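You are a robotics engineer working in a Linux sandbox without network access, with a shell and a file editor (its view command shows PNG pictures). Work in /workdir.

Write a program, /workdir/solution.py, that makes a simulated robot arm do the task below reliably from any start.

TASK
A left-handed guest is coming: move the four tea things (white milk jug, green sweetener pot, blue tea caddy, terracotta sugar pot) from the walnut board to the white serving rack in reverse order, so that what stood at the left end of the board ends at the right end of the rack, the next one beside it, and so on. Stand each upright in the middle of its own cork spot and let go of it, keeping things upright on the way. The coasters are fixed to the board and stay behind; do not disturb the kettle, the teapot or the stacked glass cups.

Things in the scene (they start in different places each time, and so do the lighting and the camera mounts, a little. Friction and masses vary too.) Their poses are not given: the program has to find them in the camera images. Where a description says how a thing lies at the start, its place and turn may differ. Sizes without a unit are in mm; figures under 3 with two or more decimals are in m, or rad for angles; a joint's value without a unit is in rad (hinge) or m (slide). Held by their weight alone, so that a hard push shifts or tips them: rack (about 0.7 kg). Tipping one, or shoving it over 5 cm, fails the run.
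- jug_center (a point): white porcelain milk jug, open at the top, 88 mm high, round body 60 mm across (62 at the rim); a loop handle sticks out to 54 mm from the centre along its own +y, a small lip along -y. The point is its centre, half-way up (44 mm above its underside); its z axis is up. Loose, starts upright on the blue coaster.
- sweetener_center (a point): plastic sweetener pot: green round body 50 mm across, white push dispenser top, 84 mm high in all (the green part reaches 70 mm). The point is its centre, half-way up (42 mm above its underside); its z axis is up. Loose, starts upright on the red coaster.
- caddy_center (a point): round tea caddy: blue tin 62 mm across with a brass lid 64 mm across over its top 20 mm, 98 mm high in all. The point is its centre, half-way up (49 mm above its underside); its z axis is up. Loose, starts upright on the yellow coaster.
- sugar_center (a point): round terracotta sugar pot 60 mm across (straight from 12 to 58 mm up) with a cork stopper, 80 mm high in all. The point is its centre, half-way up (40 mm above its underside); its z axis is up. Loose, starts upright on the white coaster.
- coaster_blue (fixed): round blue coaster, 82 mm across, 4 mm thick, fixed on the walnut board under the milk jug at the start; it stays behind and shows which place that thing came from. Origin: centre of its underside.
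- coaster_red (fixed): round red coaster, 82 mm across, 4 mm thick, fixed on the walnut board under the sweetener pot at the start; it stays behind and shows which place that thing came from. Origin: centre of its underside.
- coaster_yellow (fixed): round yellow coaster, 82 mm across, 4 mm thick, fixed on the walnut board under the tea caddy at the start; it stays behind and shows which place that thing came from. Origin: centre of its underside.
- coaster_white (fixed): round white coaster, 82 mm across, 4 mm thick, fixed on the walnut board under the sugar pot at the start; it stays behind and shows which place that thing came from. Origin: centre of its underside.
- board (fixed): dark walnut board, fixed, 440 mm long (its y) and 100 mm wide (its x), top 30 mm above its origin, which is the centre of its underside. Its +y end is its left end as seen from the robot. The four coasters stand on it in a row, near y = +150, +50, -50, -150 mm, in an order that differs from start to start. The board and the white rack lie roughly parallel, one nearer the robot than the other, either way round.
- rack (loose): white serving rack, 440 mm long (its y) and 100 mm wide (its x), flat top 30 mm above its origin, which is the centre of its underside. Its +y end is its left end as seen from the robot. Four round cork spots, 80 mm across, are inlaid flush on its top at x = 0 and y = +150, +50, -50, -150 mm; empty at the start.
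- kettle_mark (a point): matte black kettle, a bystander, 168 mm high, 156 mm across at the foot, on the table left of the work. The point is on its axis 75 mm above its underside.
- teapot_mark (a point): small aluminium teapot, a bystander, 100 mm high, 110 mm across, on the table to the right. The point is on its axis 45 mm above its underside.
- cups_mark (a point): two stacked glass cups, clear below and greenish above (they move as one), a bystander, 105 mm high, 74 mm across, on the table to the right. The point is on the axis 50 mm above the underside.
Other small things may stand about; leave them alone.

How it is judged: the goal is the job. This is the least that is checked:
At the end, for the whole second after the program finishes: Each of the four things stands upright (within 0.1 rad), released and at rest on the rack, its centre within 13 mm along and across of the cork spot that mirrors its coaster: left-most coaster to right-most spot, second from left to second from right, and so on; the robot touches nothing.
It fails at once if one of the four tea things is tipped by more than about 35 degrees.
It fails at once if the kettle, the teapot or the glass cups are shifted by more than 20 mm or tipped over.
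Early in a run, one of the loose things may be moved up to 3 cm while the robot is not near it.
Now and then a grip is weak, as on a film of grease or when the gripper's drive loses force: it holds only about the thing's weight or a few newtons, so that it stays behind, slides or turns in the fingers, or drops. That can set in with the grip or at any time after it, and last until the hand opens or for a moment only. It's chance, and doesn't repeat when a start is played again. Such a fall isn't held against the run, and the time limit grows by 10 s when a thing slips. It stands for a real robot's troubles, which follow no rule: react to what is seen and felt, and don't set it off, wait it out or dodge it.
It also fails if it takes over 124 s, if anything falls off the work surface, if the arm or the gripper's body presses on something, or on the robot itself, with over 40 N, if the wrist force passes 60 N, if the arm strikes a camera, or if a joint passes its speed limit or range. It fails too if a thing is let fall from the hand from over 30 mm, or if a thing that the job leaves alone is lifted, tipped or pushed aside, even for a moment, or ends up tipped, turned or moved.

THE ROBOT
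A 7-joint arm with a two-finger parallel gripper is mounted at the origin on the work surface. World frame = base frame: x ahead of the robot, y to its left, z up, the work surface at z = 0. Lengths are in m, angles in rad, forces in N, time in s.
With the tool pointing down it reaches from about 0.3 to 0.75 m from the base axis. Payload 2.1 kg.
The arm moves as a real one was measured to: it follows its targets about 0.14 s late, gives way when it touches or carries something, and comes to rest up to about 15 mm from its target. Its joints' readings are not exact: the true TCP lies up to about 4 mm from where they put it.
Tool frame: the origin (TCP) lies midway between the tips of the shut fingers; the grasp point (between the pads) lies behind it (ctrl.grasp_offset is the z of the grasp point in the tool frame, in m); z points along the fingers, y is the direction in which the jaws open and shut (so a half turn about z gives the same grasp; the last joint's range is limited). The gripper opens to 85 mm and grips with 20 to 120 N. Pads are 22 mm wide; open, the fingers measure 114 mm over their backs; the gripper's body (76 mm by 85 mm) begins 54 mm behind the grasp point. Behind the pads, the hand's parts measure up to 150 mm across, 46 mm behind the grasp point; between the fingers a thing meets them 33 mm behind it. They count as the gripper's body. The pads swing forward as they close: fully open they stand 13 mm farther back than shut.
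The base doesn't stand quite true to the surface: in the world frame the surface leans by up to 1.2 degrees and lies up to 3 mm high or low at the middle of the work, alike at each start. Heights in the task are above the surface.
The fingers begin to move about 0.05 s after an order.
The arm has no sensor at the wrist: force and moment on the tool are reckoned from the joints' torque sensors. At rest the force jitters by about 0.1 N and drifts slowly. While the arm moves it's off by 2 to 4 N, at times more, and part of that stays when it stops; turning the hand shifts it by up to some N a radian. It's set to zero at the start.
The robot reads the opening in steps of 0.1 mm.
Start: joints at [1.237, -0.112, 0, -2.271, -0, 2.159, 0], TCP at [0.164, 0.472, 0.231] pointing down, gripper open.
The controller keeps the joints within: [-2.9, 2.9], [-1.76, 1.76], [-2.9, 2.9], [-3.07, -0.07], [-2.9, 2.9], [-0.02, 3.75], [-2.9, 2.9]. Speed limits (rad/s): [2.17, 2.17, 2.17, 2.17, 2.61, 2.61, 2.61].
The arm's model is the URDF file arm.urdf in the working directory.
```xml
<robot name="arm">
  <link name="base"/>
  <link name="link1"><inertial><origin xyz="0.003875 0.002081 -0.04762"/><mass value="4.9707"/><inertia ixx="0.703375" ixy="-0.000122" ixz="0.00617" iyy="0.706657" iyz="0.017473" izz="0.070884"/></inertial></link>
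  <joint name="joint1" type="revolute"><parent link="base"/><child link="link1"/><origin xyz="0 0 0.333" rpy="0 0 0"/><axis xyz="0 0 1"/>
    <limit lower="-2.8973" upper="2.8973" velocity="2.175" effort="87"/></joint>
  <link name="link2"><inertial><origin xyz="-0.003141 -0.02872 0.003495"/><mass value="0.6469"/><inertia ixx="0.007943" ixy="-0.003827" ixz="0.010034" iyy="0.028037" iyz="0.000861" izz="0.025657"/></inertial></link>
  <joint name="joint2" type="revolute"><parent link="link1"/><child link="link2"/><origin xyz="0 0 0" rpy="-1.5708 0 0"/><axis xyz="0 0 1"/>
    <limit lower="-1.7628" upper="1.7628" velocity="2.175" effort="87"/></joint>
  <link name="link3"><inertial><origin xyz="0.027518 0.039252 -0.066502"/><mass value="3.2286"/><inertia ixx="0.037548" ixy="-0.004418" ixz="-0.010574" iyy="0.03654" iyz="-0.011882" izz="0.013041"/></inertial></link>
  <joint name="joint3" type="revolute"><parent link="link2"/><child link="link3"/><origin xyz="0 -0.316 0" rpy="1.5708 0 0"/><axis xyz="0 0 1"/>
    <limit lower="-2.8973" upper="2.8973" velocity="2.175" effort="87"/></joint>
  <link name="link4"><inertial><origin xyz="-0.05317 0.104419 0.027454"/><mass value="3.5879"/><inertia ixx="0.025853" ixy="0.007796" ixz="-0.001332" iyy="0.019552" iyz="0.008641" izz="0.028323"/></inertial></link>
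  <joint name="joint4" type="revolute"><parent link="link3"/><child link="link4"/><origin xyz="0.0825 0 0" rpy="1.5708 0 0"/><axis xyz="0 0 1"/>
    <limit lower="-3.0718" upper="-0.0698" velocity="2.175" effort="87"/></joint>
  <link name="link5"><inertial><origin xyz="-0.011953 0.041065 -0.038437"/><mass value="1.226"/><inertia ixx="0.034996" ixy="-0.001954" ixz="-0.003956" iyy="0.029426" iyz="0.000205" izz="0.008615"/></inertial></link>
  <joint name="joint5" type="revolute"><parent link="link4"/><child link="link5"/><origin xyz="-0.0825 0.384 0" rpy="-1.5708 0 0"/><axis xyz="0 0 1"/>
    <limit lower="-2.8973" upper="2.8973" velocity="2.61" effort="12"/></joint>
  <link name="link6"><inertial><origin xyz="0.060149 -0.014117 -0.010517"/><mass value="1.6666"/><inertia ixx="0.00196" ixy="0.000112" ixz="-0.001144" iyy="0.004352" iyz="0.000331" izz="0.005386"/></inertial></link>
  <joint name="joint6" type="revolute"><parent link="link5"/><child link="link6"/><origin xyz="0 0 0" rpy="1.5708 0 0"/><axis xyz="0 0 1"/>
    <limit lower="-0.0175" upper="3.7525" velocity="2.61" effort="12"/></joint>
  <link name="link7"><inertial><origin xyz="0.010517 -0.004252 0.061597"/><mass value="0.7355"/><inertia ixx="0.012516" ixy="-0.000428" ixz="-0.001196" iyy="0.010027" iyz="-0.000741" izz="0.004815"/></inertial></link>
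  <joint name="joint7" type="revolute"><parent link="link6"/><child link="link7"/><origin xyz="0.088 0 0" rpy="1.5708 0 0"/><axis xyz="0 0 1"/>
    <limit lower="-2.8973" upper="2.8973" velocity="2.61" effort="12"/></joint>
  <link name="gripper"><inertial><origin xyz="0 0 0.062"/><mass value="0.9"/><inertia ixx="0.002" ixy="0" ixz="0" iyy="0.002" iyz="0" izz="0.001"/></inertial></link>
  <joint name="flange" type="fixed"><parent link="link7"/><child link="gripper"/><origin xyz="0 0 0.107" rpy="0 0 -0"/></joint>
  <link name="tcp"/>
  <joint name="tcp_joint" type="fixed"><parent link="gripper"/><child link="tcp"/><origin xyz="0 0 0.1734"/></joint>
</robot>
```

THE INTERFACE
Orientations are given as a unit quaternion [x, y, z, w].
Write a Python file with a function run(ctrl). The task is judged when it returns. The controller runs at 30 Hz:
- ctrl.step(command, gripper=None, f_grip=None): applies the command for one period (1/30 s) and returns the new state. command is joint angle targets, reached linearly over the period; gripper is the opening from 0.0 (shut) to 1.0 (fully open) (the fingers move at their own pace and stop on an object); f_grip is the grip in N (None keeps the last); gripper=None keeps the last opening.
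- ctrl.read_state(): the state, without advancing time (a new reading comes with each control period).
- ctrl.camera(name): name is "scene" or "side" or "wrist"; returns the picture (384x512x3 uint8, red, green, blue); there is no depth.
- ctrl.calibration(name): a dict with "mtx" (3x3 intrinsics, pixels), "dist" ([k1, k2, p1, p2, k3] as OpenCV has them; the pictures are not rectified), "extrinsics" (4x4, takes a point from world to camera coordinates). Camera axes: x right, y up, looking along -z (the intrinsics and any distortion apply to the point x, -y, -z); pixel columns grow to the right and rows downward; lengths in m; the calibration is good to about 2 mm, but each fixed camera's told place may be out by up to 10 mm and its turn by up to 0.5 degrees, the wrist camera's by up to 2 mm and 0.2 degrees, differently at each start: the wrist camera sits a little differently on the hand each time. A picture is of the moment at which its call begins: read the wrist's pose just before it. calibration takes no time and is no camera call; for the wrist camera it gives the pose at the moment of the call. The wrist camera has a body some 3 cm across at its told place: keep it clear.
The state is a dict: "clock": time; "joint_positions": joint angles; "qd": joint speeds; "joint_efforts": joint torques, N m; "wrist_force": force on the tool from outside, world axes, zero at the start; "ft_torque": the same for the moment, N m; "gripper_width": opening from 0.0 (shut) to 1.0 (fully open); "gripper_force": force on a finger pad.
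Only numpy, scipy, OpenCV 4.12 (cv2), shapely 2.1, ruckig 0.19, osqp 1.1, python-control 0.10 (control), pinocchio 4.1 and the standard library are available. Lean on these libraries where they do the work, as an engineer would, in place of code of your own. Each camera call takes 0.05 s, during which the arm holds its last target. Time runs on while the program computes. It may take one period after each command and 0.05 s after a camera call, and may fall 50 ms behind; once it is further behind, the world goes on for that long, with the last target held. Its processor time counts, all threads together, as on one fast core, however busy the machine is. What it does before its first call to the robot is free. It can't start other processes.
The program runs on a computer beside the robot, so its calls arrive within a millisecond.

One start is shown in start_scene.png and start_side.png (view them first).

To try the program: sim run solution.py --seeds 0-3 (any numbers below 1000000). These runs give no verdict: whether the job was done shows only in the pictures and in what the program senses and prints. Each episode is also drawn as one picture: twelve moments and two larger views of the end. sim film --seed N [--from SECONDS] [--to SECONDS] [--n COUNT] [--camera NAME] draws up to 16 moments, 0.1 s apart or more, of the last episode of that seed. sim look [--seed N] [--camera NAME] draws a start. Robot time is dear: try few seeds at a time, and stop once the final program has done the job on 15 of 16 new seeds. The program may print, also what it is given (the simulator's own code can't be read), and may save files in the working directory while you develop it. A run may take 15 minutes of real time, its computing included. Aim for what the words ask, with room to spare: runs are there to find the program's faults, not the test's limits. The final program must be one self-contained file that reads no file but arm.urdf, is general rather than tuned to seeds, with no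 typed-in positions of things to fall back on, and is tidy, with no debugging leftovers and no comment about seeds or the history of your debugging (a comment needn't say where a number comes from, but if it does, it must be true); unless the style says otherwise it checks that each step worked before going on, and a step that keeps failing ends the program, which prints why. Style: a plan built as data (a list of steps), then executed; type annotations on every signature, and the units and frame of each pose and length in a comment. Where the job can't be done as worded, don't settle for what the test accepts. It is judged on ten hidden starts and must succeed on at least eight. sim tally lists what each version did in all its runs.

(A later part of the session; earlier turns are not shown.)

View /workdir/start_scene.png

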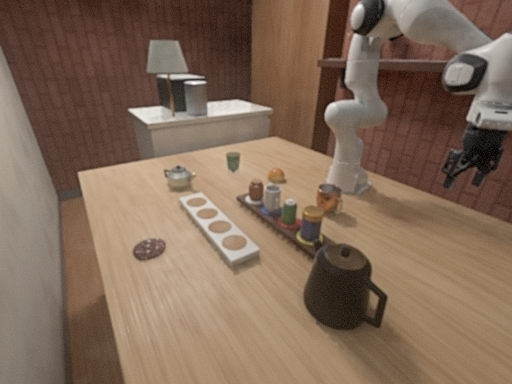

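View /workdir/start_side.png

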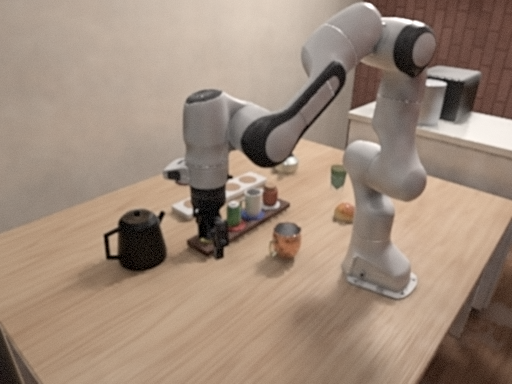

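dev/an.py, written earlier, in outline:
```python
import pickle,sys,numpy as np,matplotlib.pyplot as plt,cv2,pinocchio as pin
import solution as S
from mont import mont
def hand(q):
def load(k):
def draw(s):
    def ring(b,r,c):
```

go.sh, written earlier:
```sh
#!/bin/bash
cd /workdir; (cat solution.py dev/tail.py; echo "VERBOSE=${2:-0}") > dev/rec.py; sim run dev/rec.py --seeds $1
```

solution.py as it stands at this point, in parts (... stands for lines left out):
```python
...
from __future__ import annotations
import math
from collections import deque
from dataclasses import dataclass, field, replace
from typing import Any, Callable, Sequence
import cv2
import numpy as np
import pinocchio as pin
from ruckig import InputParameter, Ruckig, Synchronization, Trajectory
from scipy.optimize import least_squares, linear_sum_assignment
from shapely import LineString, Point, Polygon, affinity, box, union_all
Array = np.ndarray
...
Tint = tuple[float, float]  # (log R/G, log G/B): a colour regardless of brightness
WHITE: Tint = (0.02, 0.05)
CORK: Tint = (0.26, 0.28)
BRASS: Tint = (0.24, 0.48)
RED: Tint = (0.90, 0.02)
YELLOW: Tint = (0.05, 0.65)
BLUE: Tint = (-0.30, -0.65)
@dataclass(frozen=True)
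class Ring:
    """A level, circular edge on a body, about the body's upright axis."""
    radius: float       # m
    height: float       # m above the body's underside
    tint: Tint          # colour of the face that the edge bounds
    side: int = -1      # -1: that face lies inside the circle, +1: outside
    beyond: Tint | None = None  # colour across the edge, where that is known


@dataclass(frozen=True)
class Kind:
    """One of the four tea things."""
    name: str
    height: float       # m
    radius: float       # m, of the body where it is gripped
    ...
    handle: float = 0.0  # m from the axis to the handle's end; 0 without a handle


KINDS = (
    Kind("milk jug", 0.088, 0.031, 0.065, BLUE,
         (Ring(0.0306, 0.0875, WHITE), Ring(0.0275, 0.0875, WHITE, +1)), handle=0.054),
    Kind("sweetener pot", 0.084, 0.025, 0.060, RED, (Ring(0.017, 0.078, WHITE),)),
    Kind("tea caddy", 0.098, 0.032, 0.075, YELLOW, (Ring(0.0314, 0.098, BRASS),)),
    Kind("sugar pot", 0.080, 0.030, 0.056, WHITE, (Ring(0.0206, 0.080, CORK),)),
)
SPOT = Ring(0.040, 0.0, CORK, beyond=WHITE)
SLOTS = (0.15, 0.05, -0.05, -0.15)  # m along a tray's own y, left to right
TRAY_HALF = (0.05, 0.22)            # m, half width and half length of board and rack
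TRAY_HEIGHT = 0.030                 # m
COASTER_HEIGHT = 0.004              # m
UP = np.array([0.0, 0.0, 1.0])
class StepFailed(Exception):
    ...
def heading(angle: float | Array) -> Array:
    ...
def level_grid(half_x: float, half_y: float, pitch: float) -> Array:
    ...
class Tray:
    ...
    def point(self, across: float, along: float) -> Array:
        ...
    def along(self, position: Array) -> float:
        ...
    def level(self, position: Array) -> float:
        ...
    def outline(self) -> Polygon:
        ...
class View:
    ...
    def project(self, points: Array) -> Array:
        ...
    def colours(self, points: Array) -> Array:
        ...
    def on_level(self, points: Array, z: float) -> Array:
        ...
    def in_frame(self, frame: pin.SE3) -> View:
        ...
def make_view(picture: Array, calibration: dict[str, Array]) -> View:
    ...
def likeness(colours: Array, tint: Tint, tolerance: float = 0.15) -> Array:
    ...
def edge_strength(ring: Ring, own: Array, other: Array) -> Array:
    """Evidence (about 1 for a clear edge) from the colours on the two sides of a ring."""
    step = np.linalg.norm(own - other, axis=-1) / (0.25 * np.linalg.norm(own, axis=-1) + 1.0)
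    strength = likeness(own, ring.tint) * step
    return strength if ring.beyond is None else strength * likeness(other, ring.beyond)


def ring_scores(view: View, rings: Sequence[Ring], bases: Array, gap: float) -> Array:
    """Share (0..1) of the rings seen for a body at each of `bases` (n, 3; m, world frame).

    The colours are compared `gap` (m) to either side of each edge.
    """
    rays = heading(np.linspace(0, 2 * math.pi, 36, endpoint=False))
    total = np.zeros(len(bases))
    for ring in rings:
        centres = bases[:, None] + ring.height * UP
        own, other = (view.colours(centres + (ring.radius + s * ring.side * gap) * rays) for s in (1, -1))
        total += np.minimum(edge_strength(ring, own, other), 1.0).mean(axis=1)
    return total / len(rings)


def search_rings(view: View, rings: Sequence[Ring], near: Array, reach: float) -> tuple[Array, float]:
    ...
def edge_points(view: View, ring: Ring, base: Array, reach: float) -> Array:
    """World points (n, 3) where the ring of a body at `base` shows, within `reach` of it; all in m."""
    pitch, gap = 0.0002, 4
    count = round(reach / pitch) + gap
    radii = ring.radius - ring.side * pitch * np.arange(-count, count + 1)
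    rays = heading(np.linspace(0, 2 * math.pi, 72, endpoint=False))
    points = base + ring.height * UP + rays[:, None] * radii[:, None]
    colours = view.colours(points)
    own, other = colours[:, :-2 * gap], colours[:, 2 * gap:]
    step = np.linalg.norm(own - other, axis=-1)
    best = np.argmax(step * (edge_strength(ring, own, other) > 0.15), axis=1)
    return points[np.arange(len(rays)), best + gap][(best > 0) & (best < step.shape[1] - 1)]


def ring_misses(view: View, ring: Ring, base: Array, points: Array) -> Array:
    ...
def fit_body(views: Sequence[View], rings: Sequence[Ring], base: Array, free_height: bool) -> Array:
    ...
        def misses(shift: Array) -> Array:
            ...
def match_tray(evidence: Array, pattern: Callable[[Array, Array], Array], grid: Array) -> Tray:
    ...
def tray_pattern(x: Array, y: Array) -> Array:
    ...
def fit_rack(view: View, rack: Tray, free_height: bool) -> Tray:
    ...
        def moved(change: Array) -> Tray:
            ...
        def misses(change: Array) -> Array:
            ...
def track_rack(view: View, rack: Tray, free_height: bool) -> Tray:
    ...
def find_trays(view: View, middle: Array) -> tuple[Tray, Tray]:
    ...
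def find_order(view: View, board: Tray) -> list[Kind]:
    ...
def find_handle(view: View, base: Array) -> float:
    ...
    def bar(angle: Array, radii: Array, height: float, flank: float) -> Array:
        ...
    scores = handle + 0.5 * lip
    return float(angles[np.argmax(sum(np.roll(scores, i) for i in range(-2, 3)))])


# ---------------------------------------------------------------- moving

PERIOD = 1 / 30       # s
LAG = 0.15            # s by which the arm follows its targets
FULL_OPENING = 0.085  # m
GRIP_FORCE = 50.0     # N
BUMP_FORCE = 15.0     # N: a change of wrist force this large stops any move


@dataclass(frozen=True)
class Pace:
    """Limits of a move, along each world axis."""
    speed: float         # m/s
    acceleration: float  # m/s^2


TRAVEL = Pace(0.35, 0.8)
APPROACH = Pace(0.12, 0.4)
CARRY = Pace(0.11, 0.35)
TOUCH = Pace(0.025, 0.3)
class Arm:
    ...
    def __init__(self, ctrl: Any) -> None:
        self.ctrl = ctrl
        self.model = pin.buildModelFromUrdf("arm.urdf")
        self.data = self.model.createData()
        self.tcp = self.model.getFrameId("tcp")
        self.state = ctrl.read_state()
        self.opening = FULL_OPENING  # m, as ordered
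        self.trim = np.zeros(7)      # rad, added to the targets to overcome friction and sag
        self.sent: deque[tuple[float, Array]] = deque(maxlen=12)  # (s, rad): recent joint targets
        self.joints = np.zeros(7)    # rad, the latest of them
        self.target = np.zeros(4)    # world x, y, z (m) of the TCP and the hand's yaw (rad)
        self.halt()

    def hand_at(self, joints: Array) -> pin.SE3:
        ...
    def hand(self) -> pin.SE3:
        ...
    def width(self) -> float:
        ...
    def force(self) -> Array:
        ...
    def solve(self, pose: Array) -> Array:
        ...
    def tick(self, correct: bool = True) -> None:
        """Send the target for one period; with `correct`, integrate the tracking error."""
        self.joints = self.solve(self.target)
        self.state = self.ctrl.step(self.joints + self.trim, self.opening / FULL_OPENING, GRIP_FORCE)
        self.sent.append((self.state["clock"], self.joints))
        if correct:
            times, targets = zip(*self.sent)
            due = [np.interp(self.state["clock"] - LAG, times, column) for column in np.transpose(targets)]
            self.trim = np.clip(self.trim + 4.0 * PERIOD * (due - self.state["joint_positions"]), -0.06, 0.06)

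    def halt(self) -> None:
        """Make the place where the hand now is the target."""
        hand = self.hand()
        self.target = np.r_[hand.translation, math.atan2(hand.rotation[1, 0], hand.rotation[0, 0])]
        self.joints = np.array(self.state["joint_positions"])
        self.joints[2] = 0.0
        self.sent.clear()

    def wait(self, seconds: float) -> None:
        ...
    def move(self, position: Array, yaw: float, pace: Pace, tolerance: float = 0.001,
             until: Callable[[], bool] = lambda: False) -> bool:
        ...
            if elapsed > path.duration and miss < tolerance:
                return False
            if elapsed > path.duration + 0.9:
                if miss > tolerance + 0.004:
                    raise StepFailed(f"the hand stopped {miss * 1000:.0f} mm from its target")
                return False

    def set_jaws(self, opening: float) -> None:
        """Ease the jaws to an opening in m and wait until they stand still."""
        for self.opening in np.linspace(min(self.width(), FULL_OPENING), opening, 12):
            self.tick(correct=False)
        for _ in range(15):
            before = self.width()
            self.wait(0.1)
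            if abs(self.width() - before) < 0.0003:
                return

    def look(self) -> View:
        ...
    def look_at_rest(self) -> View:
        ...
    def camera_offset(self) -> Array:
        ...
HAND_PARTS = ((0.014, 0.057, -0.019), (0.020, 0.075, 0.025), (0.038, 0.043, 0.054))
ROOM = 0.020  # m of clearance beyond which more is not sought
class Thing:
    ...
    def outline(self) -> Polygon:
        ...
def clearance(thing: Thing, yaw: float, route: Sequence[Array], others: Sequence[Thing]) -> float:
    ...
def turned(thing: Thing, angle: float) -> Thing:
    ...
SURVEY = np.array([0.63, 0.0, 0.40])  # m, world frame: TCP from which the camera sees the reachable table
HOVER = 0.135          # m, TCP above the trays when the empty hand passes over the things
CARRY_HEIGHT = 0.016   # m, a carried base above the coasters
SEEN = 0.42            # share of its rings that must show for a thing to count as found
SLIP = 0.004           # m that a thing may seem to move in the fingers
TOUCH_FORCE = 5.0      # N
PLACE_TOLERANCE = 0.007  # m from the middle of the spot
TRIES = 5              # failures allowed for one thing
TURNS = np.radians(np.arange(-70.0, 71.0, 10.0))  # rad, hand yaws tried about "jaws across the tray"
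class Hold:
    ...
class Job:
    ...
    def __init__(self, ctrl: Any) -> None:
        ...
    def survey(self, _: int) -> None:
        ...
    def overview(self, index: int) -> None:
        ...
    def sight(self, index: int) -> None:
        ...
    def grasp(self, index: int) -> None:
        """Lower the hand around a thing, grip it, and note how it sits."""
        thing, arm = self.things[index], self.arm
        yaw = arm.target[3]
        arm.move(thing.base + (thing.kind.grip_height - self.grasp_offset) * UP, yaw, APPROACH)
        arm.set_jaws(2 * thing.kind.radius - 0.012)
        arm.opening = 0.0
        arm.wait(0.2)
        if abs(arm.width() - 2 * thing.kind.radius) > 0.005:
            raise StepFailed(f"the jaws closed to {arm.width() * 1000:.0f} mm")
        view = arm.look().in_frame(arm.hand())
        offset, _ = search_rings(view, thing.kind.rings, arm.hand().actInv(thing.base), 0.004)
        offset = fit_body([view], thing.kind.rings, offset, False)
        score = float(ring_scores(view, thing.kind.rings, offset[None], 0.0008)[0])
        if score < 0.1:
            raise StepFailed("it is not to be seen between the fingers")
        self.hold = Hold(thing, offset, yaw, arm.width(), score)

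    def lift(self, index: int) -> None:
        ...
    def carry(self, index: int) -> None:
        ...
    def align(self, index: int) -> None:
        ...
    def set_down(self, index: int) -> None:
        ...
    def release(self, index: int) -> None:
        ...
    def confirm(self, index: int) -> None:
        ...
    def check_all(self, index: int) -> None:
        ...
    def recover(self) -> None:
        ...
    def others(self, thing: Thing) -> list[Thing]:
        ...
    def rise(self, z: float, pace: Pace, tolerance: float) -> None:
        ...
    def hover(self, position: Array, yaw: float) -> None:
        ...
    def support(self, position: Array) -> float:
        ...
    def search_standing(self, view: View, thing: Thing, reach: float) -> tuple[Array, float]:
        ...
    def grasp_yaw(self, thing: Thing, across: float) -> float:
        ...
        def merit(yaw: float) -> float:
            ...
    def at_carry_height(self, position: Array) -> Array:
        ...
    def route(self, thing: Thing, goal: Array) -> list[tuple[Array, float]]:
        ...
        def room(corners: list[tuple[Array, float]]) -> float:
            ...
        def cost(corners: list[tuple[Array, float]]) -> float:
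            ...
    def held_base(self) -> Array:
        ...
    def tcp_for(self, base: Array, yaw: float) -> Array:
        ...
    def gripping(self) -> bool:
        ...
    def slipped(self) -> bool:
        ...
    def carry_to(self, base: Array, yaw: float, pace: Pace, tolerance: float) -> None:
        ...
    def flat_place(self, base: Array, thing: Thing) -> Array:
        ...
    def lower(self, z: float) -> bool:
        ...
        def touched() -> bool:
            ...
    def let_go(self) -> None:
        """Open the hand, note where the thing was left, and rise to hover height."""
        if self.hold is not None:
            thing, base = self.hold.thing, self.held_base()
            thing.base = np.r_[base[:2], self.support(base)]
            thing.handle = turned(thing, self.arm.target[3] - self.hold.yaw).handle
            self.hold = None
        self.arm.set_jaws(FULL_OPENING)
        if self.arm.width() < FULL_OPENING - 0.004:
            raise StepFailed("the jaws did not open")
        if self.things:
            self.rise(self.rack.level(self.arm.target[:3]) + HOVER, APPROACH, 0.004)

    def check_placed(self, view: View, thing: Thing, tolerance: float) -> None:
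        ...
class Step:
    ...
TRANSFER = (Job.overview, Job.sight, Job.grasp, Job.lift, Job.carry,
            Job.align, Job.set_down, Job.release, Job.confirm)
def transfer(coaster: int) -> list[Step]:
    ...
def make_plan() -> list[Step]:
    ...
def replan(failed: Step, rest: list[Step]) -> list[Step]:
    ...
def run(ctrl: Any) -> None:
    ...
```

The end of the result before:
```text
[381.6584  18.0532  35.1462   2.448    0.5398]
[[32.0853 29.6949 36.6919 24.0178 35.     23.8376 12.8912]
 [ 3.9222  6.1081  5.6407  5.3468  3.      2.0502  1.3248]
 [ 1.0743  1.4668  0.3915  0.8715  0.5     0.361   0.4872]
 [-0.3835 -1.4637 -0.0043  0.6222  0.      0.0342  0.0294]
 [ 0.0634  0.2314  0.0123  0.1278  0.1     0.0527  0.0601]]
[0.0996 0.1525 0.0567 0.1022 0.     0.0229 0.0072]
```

```bash
cd /workdir; cat > dev/fake.py <<'E'
from an import *
from multiprocessing import Pool
p=np.load('data/id.npy');kx,kr,dx,dr,dl=p[:5];kq,dq,fc,b,ar=p[5:].reshape(5,7)
class Fake:
    def __init__(s): s.q=np.array([0,.2,0,-2,0,2.2,-1.5]);s.v=np.zeros(7);s.c=s.q.copy();s.t=0;s.log=[]
    def read_state(s): return dict(clock=s.t,joint_positions=s.q.copy(),qd=s.v.copy(),wrist_force=np.zeros(3),gripper_width=1.)
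    def step(s,c,g,f):
        J=pin.computeFrameJacobian(m,d,s.q,F,pin.LOCAL_WORLD_ALIGNED).copy(); J[:3]+=np.cross(J[3:].T,hand(s.q).rotation[:,2]*.1734).T
        M=pin.crba(m,d,s.q).copy(); M=np.triu(M)+np.triu(M,1).T+np.diag(ar)
        K=kx*J[:3].T@J[:3]+kr*J[3:].T@J[3:]+np.diag(kq);D=dx*J[:3].T@J[:3]+dr*J[3:].T@J[3:]+np.diag(dq);h=1/240
        for i in range(8):
            cc=s.c+(c-s.c)*((i+1)/8-dl); rhs=M@s.v+h*(K@(cc-s.q)-b);A=M+h*D; v=s.v.copy()
            for _ in range(4):
                for j in range(7):
                    r=rhs[j]-A[j]@v+A[j,j]*v[j]; v[j]=np.sign(r)*max(abs(r)-h*fc[j],0)/A[j,j]
            s.v=v;s.q=s.q+h*v
        s.c=c.copy();s.t+=1/30;return s.read_state()
def trial(par):
    kp,ki,ff,lag,eps=par
    class A(S.Arm):
        err=np.zeros(7);fr=np.zeros(7)
        def tick(s,correct=True):
            old=s.joints;s.joints=s.solve(s.target)
            J=pin.computeFrameJacobian(m,d,s.joints,F,pin.LOCAL_WORLD_ALIGNED).copy(); J[:3]+=np.cross(J[3:].T,hand(s.joints).rotation[:,2]*.1734).T
            K=kx*J[:3].T@J[:3]+kr*J[3:].T@J[3:]+np.diag(kq)
            s.fr=np.tanh(((s.joints-old)*30+5*s.err)/eps)
            s.state=s.ctrl.step(s.joints+s.trim+kp*s.err+ff*np.linalg.solve(K,fc*s.fr),0,0);s.sent.append((s.state['clock'],s.joints))
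            T,X=zip(*s.sent);due=np.array([np.interp(s.state['clock']-lag,T,c) for c in np.transpose(X)])
            s.err=due-s.state['joint_positions'];s.trim=s.trim+ki/30*s.err
            s.ctrl.log.append(hand(s.state['joint_positions']).translation)
    c=Fake();a=A(c);out=[]
    for P,pace,tol in [((.53,-.13,.167),S.TRAVEL,.003),((.53,-.2,.167),S.TRAVEL,.003),((.53,-.2,.07),S.APPROACH,.001),((.53,-.2,.09),S.CARRY,.003),((.73,-.2,.09),S.CARRY,.003),((.73,.13,.09),S.CARRY,.003),((.733,.131,.09),S.CARRY,.001),((.733,.131,.07),S.TOUCH,.001),((.733,.131,.167),S.APPROACH,.003),((.6,.1,.167),S.TRAVEL,.003),((.6,.1,.08),S.APPROACH,.001),((.6,.1,.1),S.CARRY,.003),((.48,.1,.1),S.CARRY,.003),((.48,-.1,.1),S.CARRY,.003)]:
        P=np.array(P);p0=a.target[:3].copy();c.log=[]
        try:a.move(P,1.57,pace,tol)
        except S.StepFailed: pass
        L=np.array(c.log);u=np.clip((L-p0)@(P-p0)/((P-p0)@(P-p0)),0,1);out.append(np.linalg.norm(L-p0-u[:,None]*(P-p0),axis=1).max()*1e3)
    for _ in range(30):a.tick()
    return f'{par} t={c.t:.1f} dev',np.round(out[1:],1),round(np.ptp(c.log[-15:],axis=0).max()*1e3,2)
if __name__=='__main__':
  for r in Pool(4).map(trial,[(0,4,0,.15,.03),(1,6,0,.15,.03),(2,8,0,.15,.03),(2,8,0,.12,.03),(3,10,0,.12,.03),(0,2,.8,.15,.03),(1,3,.8,.15,.03),(1,3,.8,.12,.03),(1.5,4,.8,.13,.03),(2,4,.8,.12,.03),(1.5,4,.8,.13,.06),(1.5,4,1,.13,.02)]): print(*r)
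E
python3 dev/fake.py
```

```text
(0, 4, 0, 0.15, 0.03) t=26.0 dev [ 3.6  4.4  2.1  9.4  6.5  4.2  3.1  4.1 27.1  7.5  1.4  5.4  5.5] 0.19
(1, 6, 0, 0.15, 0.03) t=22.4 dev [ 2.   3.2  1.1  3.8  4.8  1.3  0.6  1.9 11.3  1.9  2.5  5.9  4.3] 0.66
(2, 8, 0, 0.15, 0.03) t=22.7 dev [4.  5.3 2.  5.8 8.5 9.  1.8 3.5 7.4 3.4 1.  6.2 4.1] 11.58
(2, 8, 0, 0.12, 0.03) t=22.7 dev [ 6.3  7.   5.1  7.5  9.3  9.2  1.8  3.4  9.6  5.8  5.8  5.8 12.1] 10.91
(3, 10, 0, 0.12, 0.03) t=30.7 dev [  67.3 1147.  1450.3 1357.2 1588.8 1665.5 1575.6 1700.2 1435.3 1439.5 1550.3 1347.1 1499. ] 1426.26
(0, 2, 0.8, 0.15, 0.03) t=23.9 dev [ 4.8  2.7  1.   4.8  5.4  3.7  1.8  3.1 11.8  3.3  1.   2.5  3.8] 0.98
(1, 3, 0.8, 0.15, 0.03) t=21.1 dev [2.7 2.8 1.1 3.  3.4 2.3 1.1 1.4 6.8 2.  0.6 2.2 2.4] 0.55
(1, 3, 0.8, 0.12, 0.03) t=22.1 dev [ 4.   2.1  1.1  3.7  3.4  1.4  1.1  1.6 10.3  2.1  1.   2.4  2.6] 0.13
(1.5, 4, 0.8, 0.13, 0.03) t=20.4 dev [2.5 2.8 1.8 3.1 3.2 1.8 1.  1.2 5.7 2.  1.1 2.3 2.1] 0.28
(2, 4, 0.8, 0.12, 0.03) t=20.5 dev [2.5 3.  3.5 4.  3.4 3.8 0.9 1.1 5.6 4.5 4.  2.7 2. ] 0.19
(1.5, 4, 0.8, 0.13, 0.06) t=21.3 dev [2.9 2.7 1.1 2.5 3.3 1.7 0.9 1.2 5.9 1.8 0.9 1.8 2.5] 0.2
(1.5, 4, 1, 0.13, 0.02) t=20.3 dev [2.4 3.4 2.2 3.3 3.  1.8 1.  0.9 5.9 2.4 1.6 2.1 1.4] 0.23
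```

```bash
cd /workdir; cat > dev/ed.py <<'E'
def edit(*pairs):
    s=open('/workdir/solution.py').read()
    for a,b in pairs:
        assert s.count(a)==1,(s.count(a),a); s=s.replace(a,b)
    open('/workdir/solution.py','w').write(s)
E
cd dev; python3 - <<'E'
from ed import edit
edit(
('''    beyond: Tint | None = None  # colour across the edge, where that is known
''','''    beyond: Tint | None = None  # colour across the edge, where that is known
    skirt: bool = False  # lies under the top, so that only the part facing the camera shows
'''),
('''YELLOW, (Ring(0.0314, 0.098, BRASS),)),''','''YELLOW,
         (Ring(0.0314, 0.098, BRASS), Ring(0.0316, 0.078, BRASS, skirt=True))),'''),
('''    total = np.zeros(len(bases))
''','''    total, count = np.zeros(len(bases)), np.zeros(len(bases))
'''),
('''        total += np.minimum(edge_strength(ring, own, other), 1.0).mean(axis=1)
    return total / len(rings)
''','''        shown = in_sight(view, ring, bases, rays)
        total += (shown * np.minimum(edge_strength(ring, own, other), 1.0)).sum(axis=1)
        count += shown.sum(axis=1)
    return total / count
'''),
('''def ring_scores(''','''def in_sight(view: View, ring: Ring, bases: Array, rays: Array) -> Array:
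    """Along which unit `rays` from its axis a body at `bases` (m, world frame) shows its ring."""
    return (view.eye - bases) @ rays.T > (ring.radius + 0.010 if ring.skirt else -math.inf)


def ring_scores('''),
('''    return points[np.arange(len(rays)), best + gap][(best > 0) & (best < step.shape[1] - 1)]''',
'''    found = (best > 0) & (best < step.shape[1] - 1) & in_sight(view, ring, base, rays)
    return points[np.arange(len(rays)), best + gap][found]'''),
('''LAG = 0.15 ''','''LAG = 0.14 '''),
('''BUMP_FORCE = 15.0     # N: a change of wrist force this large stops any move
''','''BUMP_FORCE = 15.0     # N: a change of wrist force this large stops any move
# The arm's springiness and friction, identified from logged moves.
JOINT_STIFFNESS = np.diag([32.0, 30.0, 37.0, 24.0, 35.0, 24.0, 13.0])  # N m/rad
FLANGE_STIFFNESS = np.diag([380.0] * 3 + [18.0] * 3)                   # N/m and N m/rad
FRICTION = np.array([1.07, 1.47, 0.39, 0.87, 0.36, 0.36, 0.49])        # N m
'''),
('''        self.trim = np.zeros(7)      # rad, added to the targets to overcome friction and sag
''','''        self.error = np.zeros(7)     # rad by which the joints trail where they should be by now
        self.trim = np.zeros(7)      # rad, the integral of that error, added to the targets
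'''),
('''        """Send the target for one period; with `correct`, integrate the tracking error."""
        self.joints = self.solve(self.target)
        self.state = self.ctrl.step(self.joints + self.trim, self.opening / FULL_OPENING, GRIP_FORCE)
        self.sent.append((self.state["clock"], self.joints))
        if correct:
            times, targets = zip(*self.sent)
            due = [np.interp(self.state["clock"] - LAG, times, column) for column in np.transpose(targets)]
            self.trim = np.clip(self.trim + 4.0 * PERIOD * (due - self.state["joint_positions"]), -0.06, 0.06)
''','''        """Send the target for one period; with `correct`, work against friction and tracking error."""
        before, self.joints = self.joints, self.solve(self.target)
        command = self.joints + self.trim
        if correct:
            jacobian = pin.computeFrameJacobian(self.model, self.data, self.joints, self.flange,
                                                pin.LOCAL_WORLD_ALIGNED)
            stiffness = JOINT_STIFFNESS + jacobian.T @ FLANGE_STIFFNESS @ jacobian
            wanted_speed = (self.joints - before) / PERIOD + 5.0 * self.error
            command += self.error + np.linalg.solve(stiffness, 0.8 * FRICTION * np.tanh(wanted_speed / 0.05))
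        self.state = self.ctrl.step(command, self.opening / FULL_OPENING, self.grip)
        self.sent.append((self.state["clock"], self.joints))
        times, targets = zip(*self.sent)
        due = [np.interp(self.state["clock"] - LAG, times, column) for column in np.transpose(targets)]
        self.error = np.clip(due - np.asarray(self.state["joint_positions"]), -0.04, 0.04)
        if correct:
            self.trim = np.clip(self.trim + 3.5 * PERIOD * self.error, -0.06, 0.06)
'''),
('''        self.joints[2] = 0.0
        self.sent.clear()''','''        self.joints[[2, 4]] = 0.0
        self.joints = self.solve(self.target)
        self.error = np.zeros(7)
        self.sent.clear()'''),
('''        self.tcp = self.model.getFrameId("tcp")
''','''        self.tcp, self.flange = self.model.getFrameId("tcp"), self.model.getFrameId("gripper")
'''),
('''# m, as ordered
''','''# m, as ordered
        self.grip = SOFT_GRIP        # N, as ordered
'''),
('''GRIP_FORCE = 50.0     # N
''','''SOFT_GRIP = 20.0      # N, while the fingers close
FIRM_GRIP = 50.0      # N, for carrying
'''),
('''    def set_jaws(self, opening: float) -> None:
        """Ease the jaws to an opening in m and wait until they stand still."""
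        for self.opening in np.linspace(min(self.width(), FULL_OPENING), opening, 12):
            self.tick(correct=False)
''','''    def set_jaws(self, opening: float, seconds: float) -> None:
        """Ease the jaws to an opening in m and wait until they stand still."""
        self.grip = SOFT_GRIP
        for self.opening in np.linspace(min(self.width(), FULL_OPENING), opening, round(seconds / PERIOD)):
            self.tick(correct=False)
'''),
('''        arm.set_jaws(2 * thing.kind.radius - 0.012)
        arm.opening = 0.0
''','''        arm.set_jaws(2 * thing.kind.radius - 0.008, 0.7)
        arm.opening, arm.grip = 0.0, FIRM_GRIP
'''),
("self.arm.set_jaws(FULL_OPENING)","self.arm.set_jaws(FULL_OPENING, 0.35)"),
)
E
cd ..; dev/go.sh 1,3,4,5 0 || dev/go.sh 3-6
```

```text
seed 1: ran (86.69 s, 0.94 s of it while the program computed)
  peaks (forces smoothed over 0.04 s; joint_speed as a share of its limit): {'wrist_N': 6.85, 'joint_speed': 0.57}
  printed:
    tea caddy: 0.7 mm from the middle of its spot
    sugar pot: 1.4 mm from the middle of its spot
    milk jug: 0.4 mm from the middle of its spot
    sweetener pot: 0.5 mm from the middle of its spot
    sweetener pot: 2.1 mm from the middle of its spot
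    milk jug: 0.7 mm from the middle of its spot
    sugar pot: 1.0 mm from the middle of its spot
    71.0 s, tea caddy: check_all failed: it is not to be seen standing on its spot
    tea caddy: 1.0 mm from the middle of its spot
    All four things stand on the rack in reverse order.
    key 5b13 end 84.9083
seed 3: ran (71.16 s, 0.84 s of it while the program computed)
  peaks (forces smoothed over 0.04 s; joint_speed as a share of its limit): {'wrist_N': 7.89, 'joint_speed': 0.57}
  printed:
    tea caddy: 0.4 mm from the middle of its spot
    sweetener pot: 1.5 mm from the middle of its spot
    sugar pot: 1.4 mm from the middle of its spot
    milk jug: 1.8 mm from the middle of its spot
    milk jug: 2.1 mm from the middle of its spot
    sugar pot: 2.0 mm from the middle of its spot
    sweetener pot: 1.0 mm from the middle of its spot
    tea caddy: 0.3 mm from the middle of its spot
    All four things stand on the rack in reverse order.
    key 6230 end 69.225
seed 4: ran (78.05 s, 0.85 s of it while the program computed)
  peaks (forces smoothed over 0.04 s; joint_speed as a share of its limit): {'wrist_N': 9.41, 'joint_speed': 0.58}
  printed:
    milk jug: 2.3 mm from the middle of its spot
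    sweetener pot: 0.7 mm from the middle of its spot
    41.7 s, tea caddy: lift failed: it slid 12 mm in the fingers
    tea caddy: 1.8 mm from the middle of its spot
    sugar pot: 2.7 mm from the middle of its spot
    sugar pot: 3.4 mm from the middle of its spot
    tea caddy: 1.3 mm from the middle of its spot
    sweetener pot: 1.4 mm from the middle of its spot
    milk jug: 2.4 mm from the middle of its spot
    All four things stand on the rack in reverse order.
    key 8710 end 76.1
seed 5: ran (7.94 s, 1.02 s of it while the program computed)
  peaks (forces smoothed over 0.04 s; joint_speed as a share of its limit): {'wrist_N': 2.43, 'joint_speed': 0.57}
  printed:
    3.1 s, scene: survey failed: the tea things are not to be seen on the board
    3.8 s, scene: survey failed: the tea things are not to be seen on the board
    4.5 s, scene: survey failed: the tea things are not to be seen on the board
    5.2 s, scene: survey failed: the tea things are not to be seen on the board
    6.0 s, scene: survey failed: the tea things are not to be seen on the board
    Stopping: scene failed 5 times
    key 10aa end 6.6417
seed 1 drawn, picture: /workdir/pics/film_10_1.png
seed 3 drawn, picture: /workdir/pics/film_10_3.png
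seed 4 drawn, picture: /workdir/pics/film_10_4.png
seed 5 drawn, picture: /workdir/pics/film_10_5.png
4 run
```

```bash
cd /workdir; python3 dev/an.py plot 8710 30 58; python3 - <<'E'
import sys; sys.path.insert(0,'dev')
from an import *
from solution import *
ims=[]
sh=load('10aa')[1]; s=sh[0]; v=make_view(s['img'],s['cal']); b,r=find_trays(v,SURVEY); print(b,r); s['job']['rack']=vars(b); ims.append(draw(s))
for slot in SLOTS: print([round(search_rings(v,k.rings,b.point(0,slot)+.004*UP,.036)[1],2) for k in KINDS])
sh=load('5b13')[1]; ims+=[draw(s) for s in sh if s['tag']=='check_all3']
sh=load('8710')[1]; ims+=[draw(s) for s in sh if 41<s['t']<46][:9]
mont(ims,'pics/b.png',4)
E
```

View /workdir/pics/a.png

View /workdir/pics/b.png

```text
Tray(centre=array([ 0.434 , -0.092 ,  0.0279]), yaw=-0.05235987755982989, slope=np.float64(-0.007854251537586215)) Tray(centre=array([ 0.5937, -0.0025,  0.0279]), yaw=np.float64(-0.08708247842093157), slope=np.float64(-0.007854251537586215))
[0.15, 0.19, 0.48, 0.48]
[0.36, 0.37, 0.13, 0.31]
[0.12, 0.06, 0.07, 0.06]
[0.21, 0.36, 0.13, 0.19]
```

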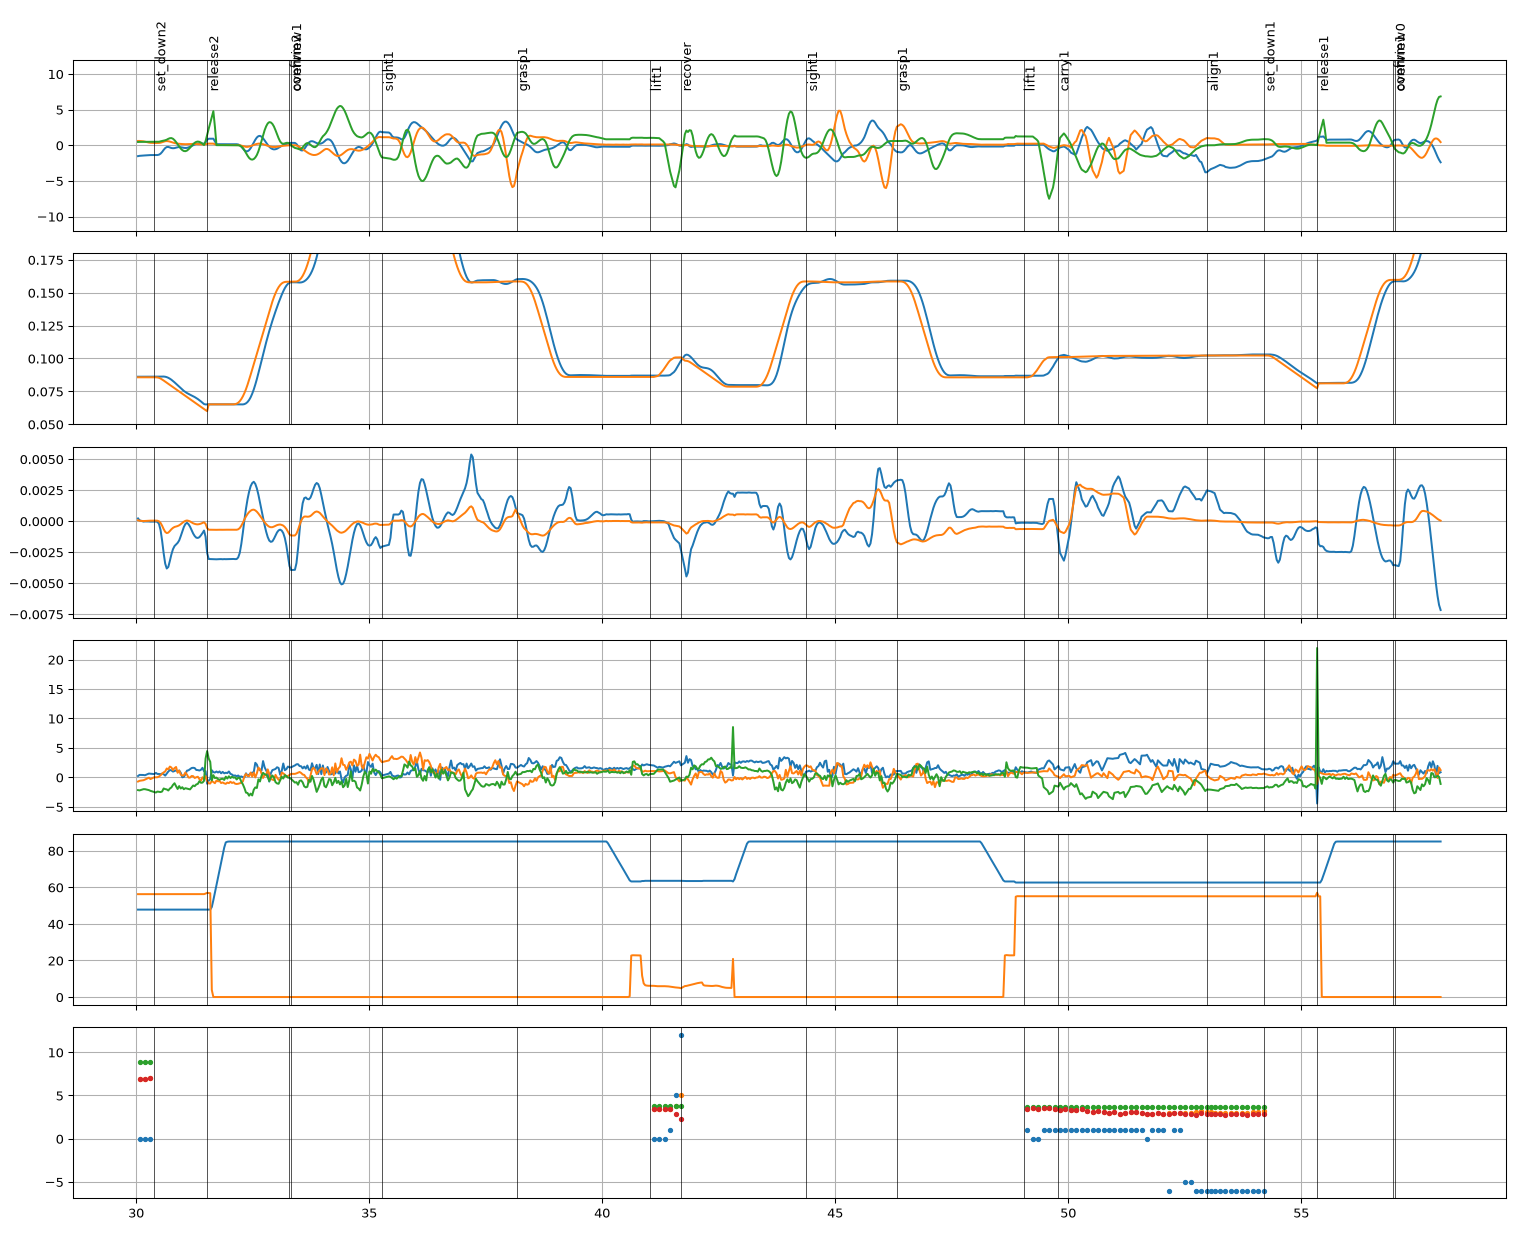

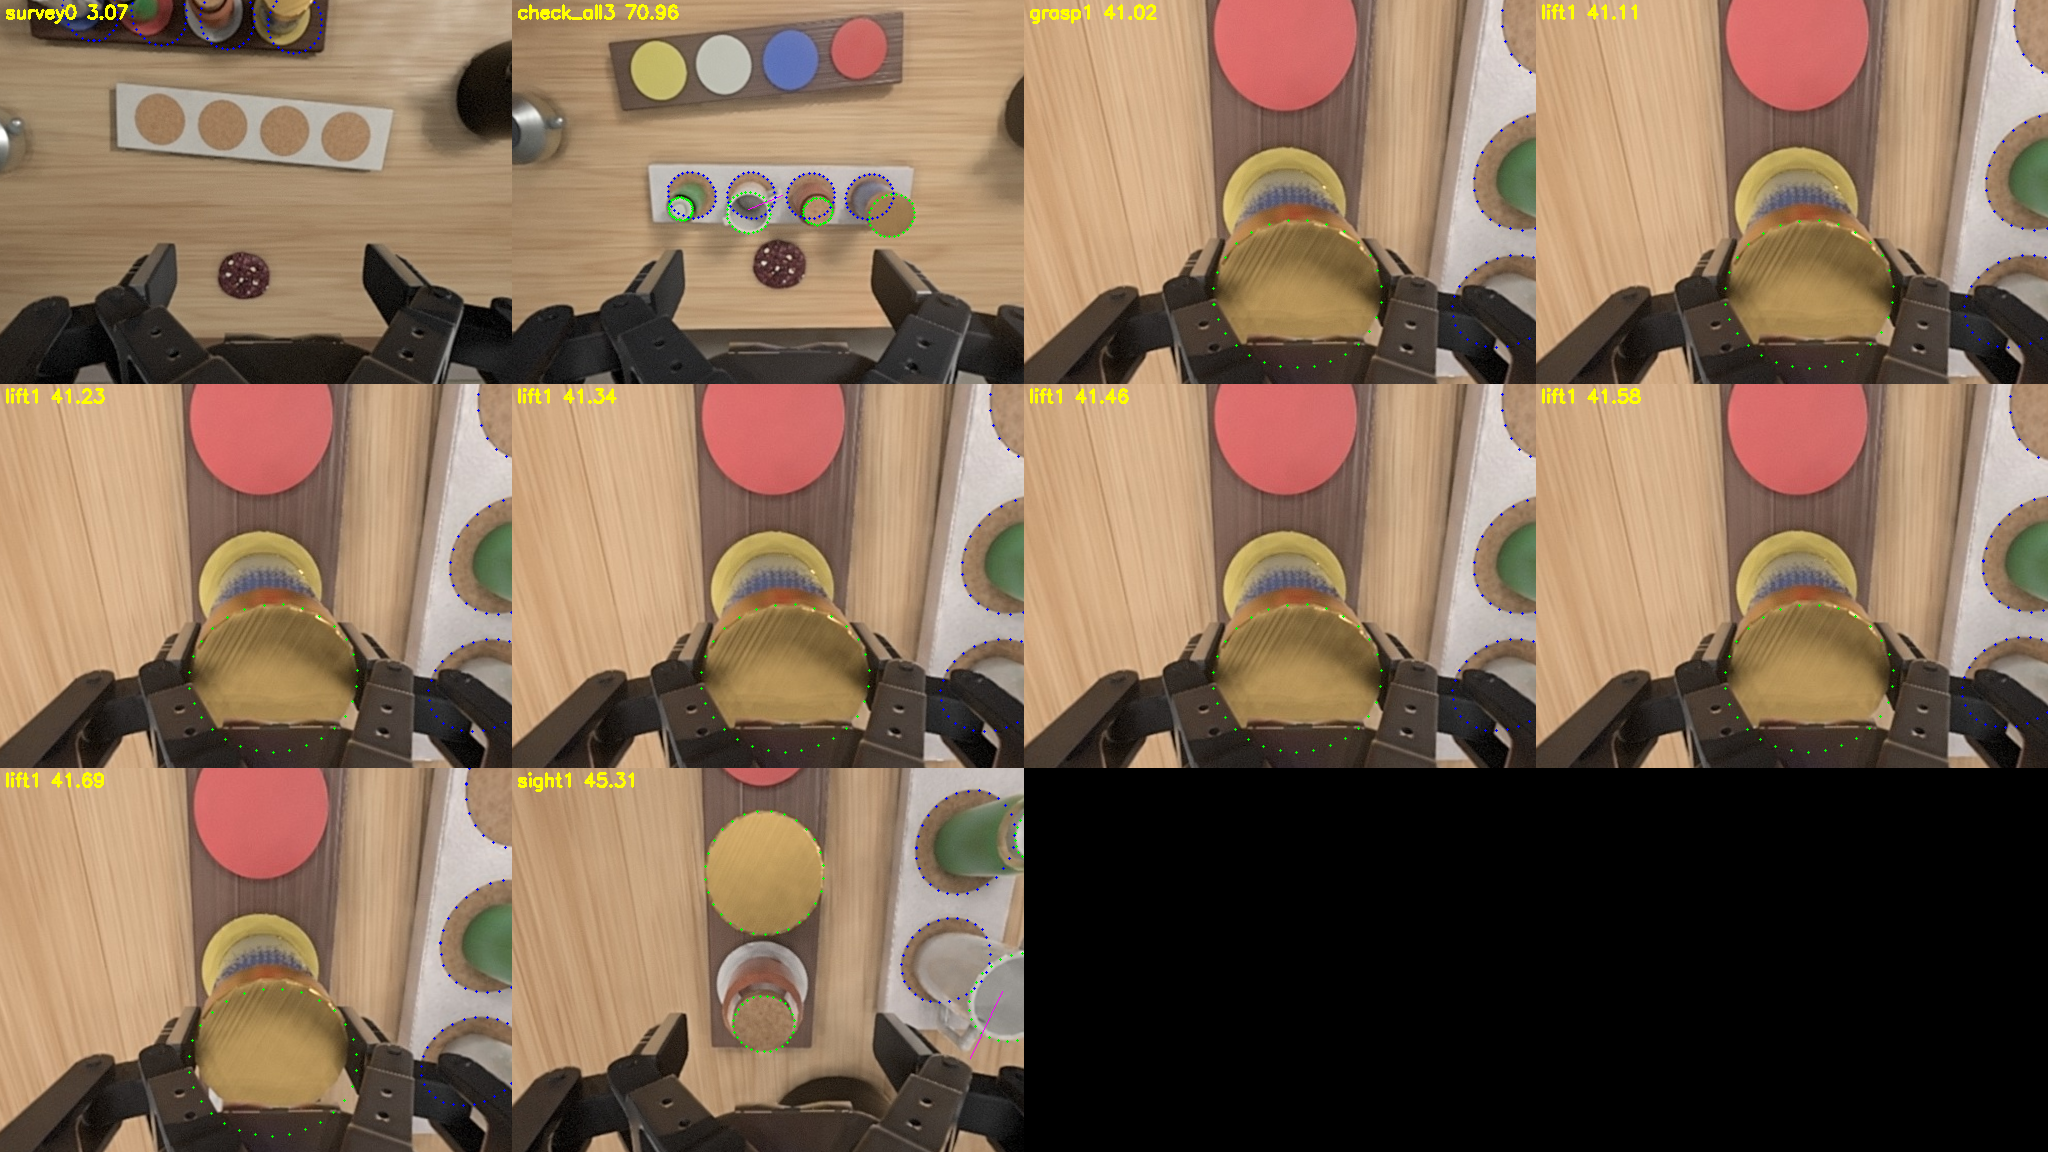

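```bash
cd /workdir; cat > dev/t2.py <<'E'
from an import *
from solution import *
K={k.name:k for k in KINDS}
for key in sys.argv[1:]:
    sh=load(key)[1]; ref=None; out=[]
    def flush():
        if out:
            o=np.array(out); print(key,name,len(o),'dy',o[:,0].min(),o[:,0].max(),'dx',abs(o[:,1]).max(),'ncc min',o[:,2].min().round(2), o[-3:,0],o[-3:,2].round(2)); out.clear()
    for i,s in enumerate(sh):
        if s['tag'][:5]=='grasp':
            flush(); h=sh[i+1]['job']['hold']
            if h is None: continue
            name=h[0];k=K[name];r=k.rings[0]
            v=make_view(s['img'],s['cal']).in_frame(hand(s['q'])); u,w=v.project(h[1]+[-r.radius,0,r.height]).astype(int)
            hw=int(r.radius*1900)
            def feat(v): return cv2.Sobel(cv2.GaussianBlur(v.picture,(0,0),1.0),cv2.CV_32F,0,1)
            def feat2(v):
                g=feat(v); return g/np.sqrt(abs(g)+8)
            ref=feat2(v)[w-8:w+30,u-hw:u+hw]
        elif s['job']['hold']:
            v=make_view(s['img'],s['cal']); R=cv2.matchTemplate(feat2(v)[w-38:w+50,u-hw-4:u+hw+4],ref,cv2.TM_CCORR_NORMED)
            _,mx,_,(a,b)=cv2.minMaxLoc(R); out.append((30-b,a-4,mx))
    flush()
E
python3 dev/t2.py 5b13 6230 8710 de1e
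```

```text
5b13 tea caddy 68 dy 0.0 0.0 dx 1.0 ncc min 0.39 [0. 0. 0.] [0.41 0.4  0.4 ]
5b13 sugar pot 43 dy 0.0 0.0 dx 1.0 ncc min 0.51 [0. 0. 0.] [0.59 0.58 0.58]
5b13 milk jug 45 dy 0.0 0.0 dx 0.0 ncc min 0.63 [0. 0. 0.] [0.67 0.67 0.67]
5b13 sweetener pot 59 dy -4.0 22.0 dx 4.0 ncc min 0.28 [-3. -3. -3.] [0.42 0.42 0.42]
5b13 tea caddy 20 dy 0.0 0.0 dx 0.0 ncc min 0.87 [0. 0. 0.] [0.88 0.88 0.88]
6230 tea caddy 71 dy 0.0 0.0 dx 0.0 ncc min 0.49 [0. 0. 0.] [0.54 0.55 0.55]
6230 sweetener pot 36 dy -6.0 14.0 dx 4.0 ncc min 0.37 [-5. -4. -5.] [0.54 0.54 0.55]
6230 sugar pot 45 dy 0.0 0.0 dx 1.0 ncc min 0.47 [0. 0. 0.] [0.48 0.47 0.47]
6230 milk jug 59 dy 0.0 0.0 dx 0.0 ncc min 0.61 [0. 0. 0.] [0.76 0.76 0.76]
8710 milk jug 61 dy 0.0 0.0 dx 0.0 ncc min 0.68 [0. 0. 0.] [0.69 0.69 0.69]
8710 sweetener pot 37 dy -3.0 0.0 dx 3.0 ncc min 0.35 [-2. -2. -2.] [0.8 0.8 0.8]
8710 tea caddy 6 dy 0.0 9.0 dx 2.0 ncc min 0.64 [0. 3. 9.] [0.96 0.82 0.64]
8710 tea caddy 45 dy 0.0 0.0 dx 0.0 ncc min 0.54 [0. 0. 0.] [0.61 0.61 0.61]
8710 sugar pot 60 dy 0.0 0.0 dx 0.0 ncc min 0.52 [0. 0. 0.] [0.73 0.73 0.72]
de1e sweetener pot 70 dy -2.0 0.0 dx 2.0 ncc min 0.39 [-1. -2. -1.] [0.61 0.61 0.61]
de1e sugar pot 48 dy 0.0 0.0 dx 0.0 ncc min 0.82 [0. 0. 0.] [0.84 0.84 0.84]
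de1e milk jug 37 dy 0.0 0.0 dx 0.0 ncc min 0.8 [0. 0. 0.] [0.81 0.81 0.81]
de1e tea caddy 58 dy 0.0 0.0 dx 0.0 ncc min 0.74 [0. 0. 0.] [0.79 0.78 0.78]
```

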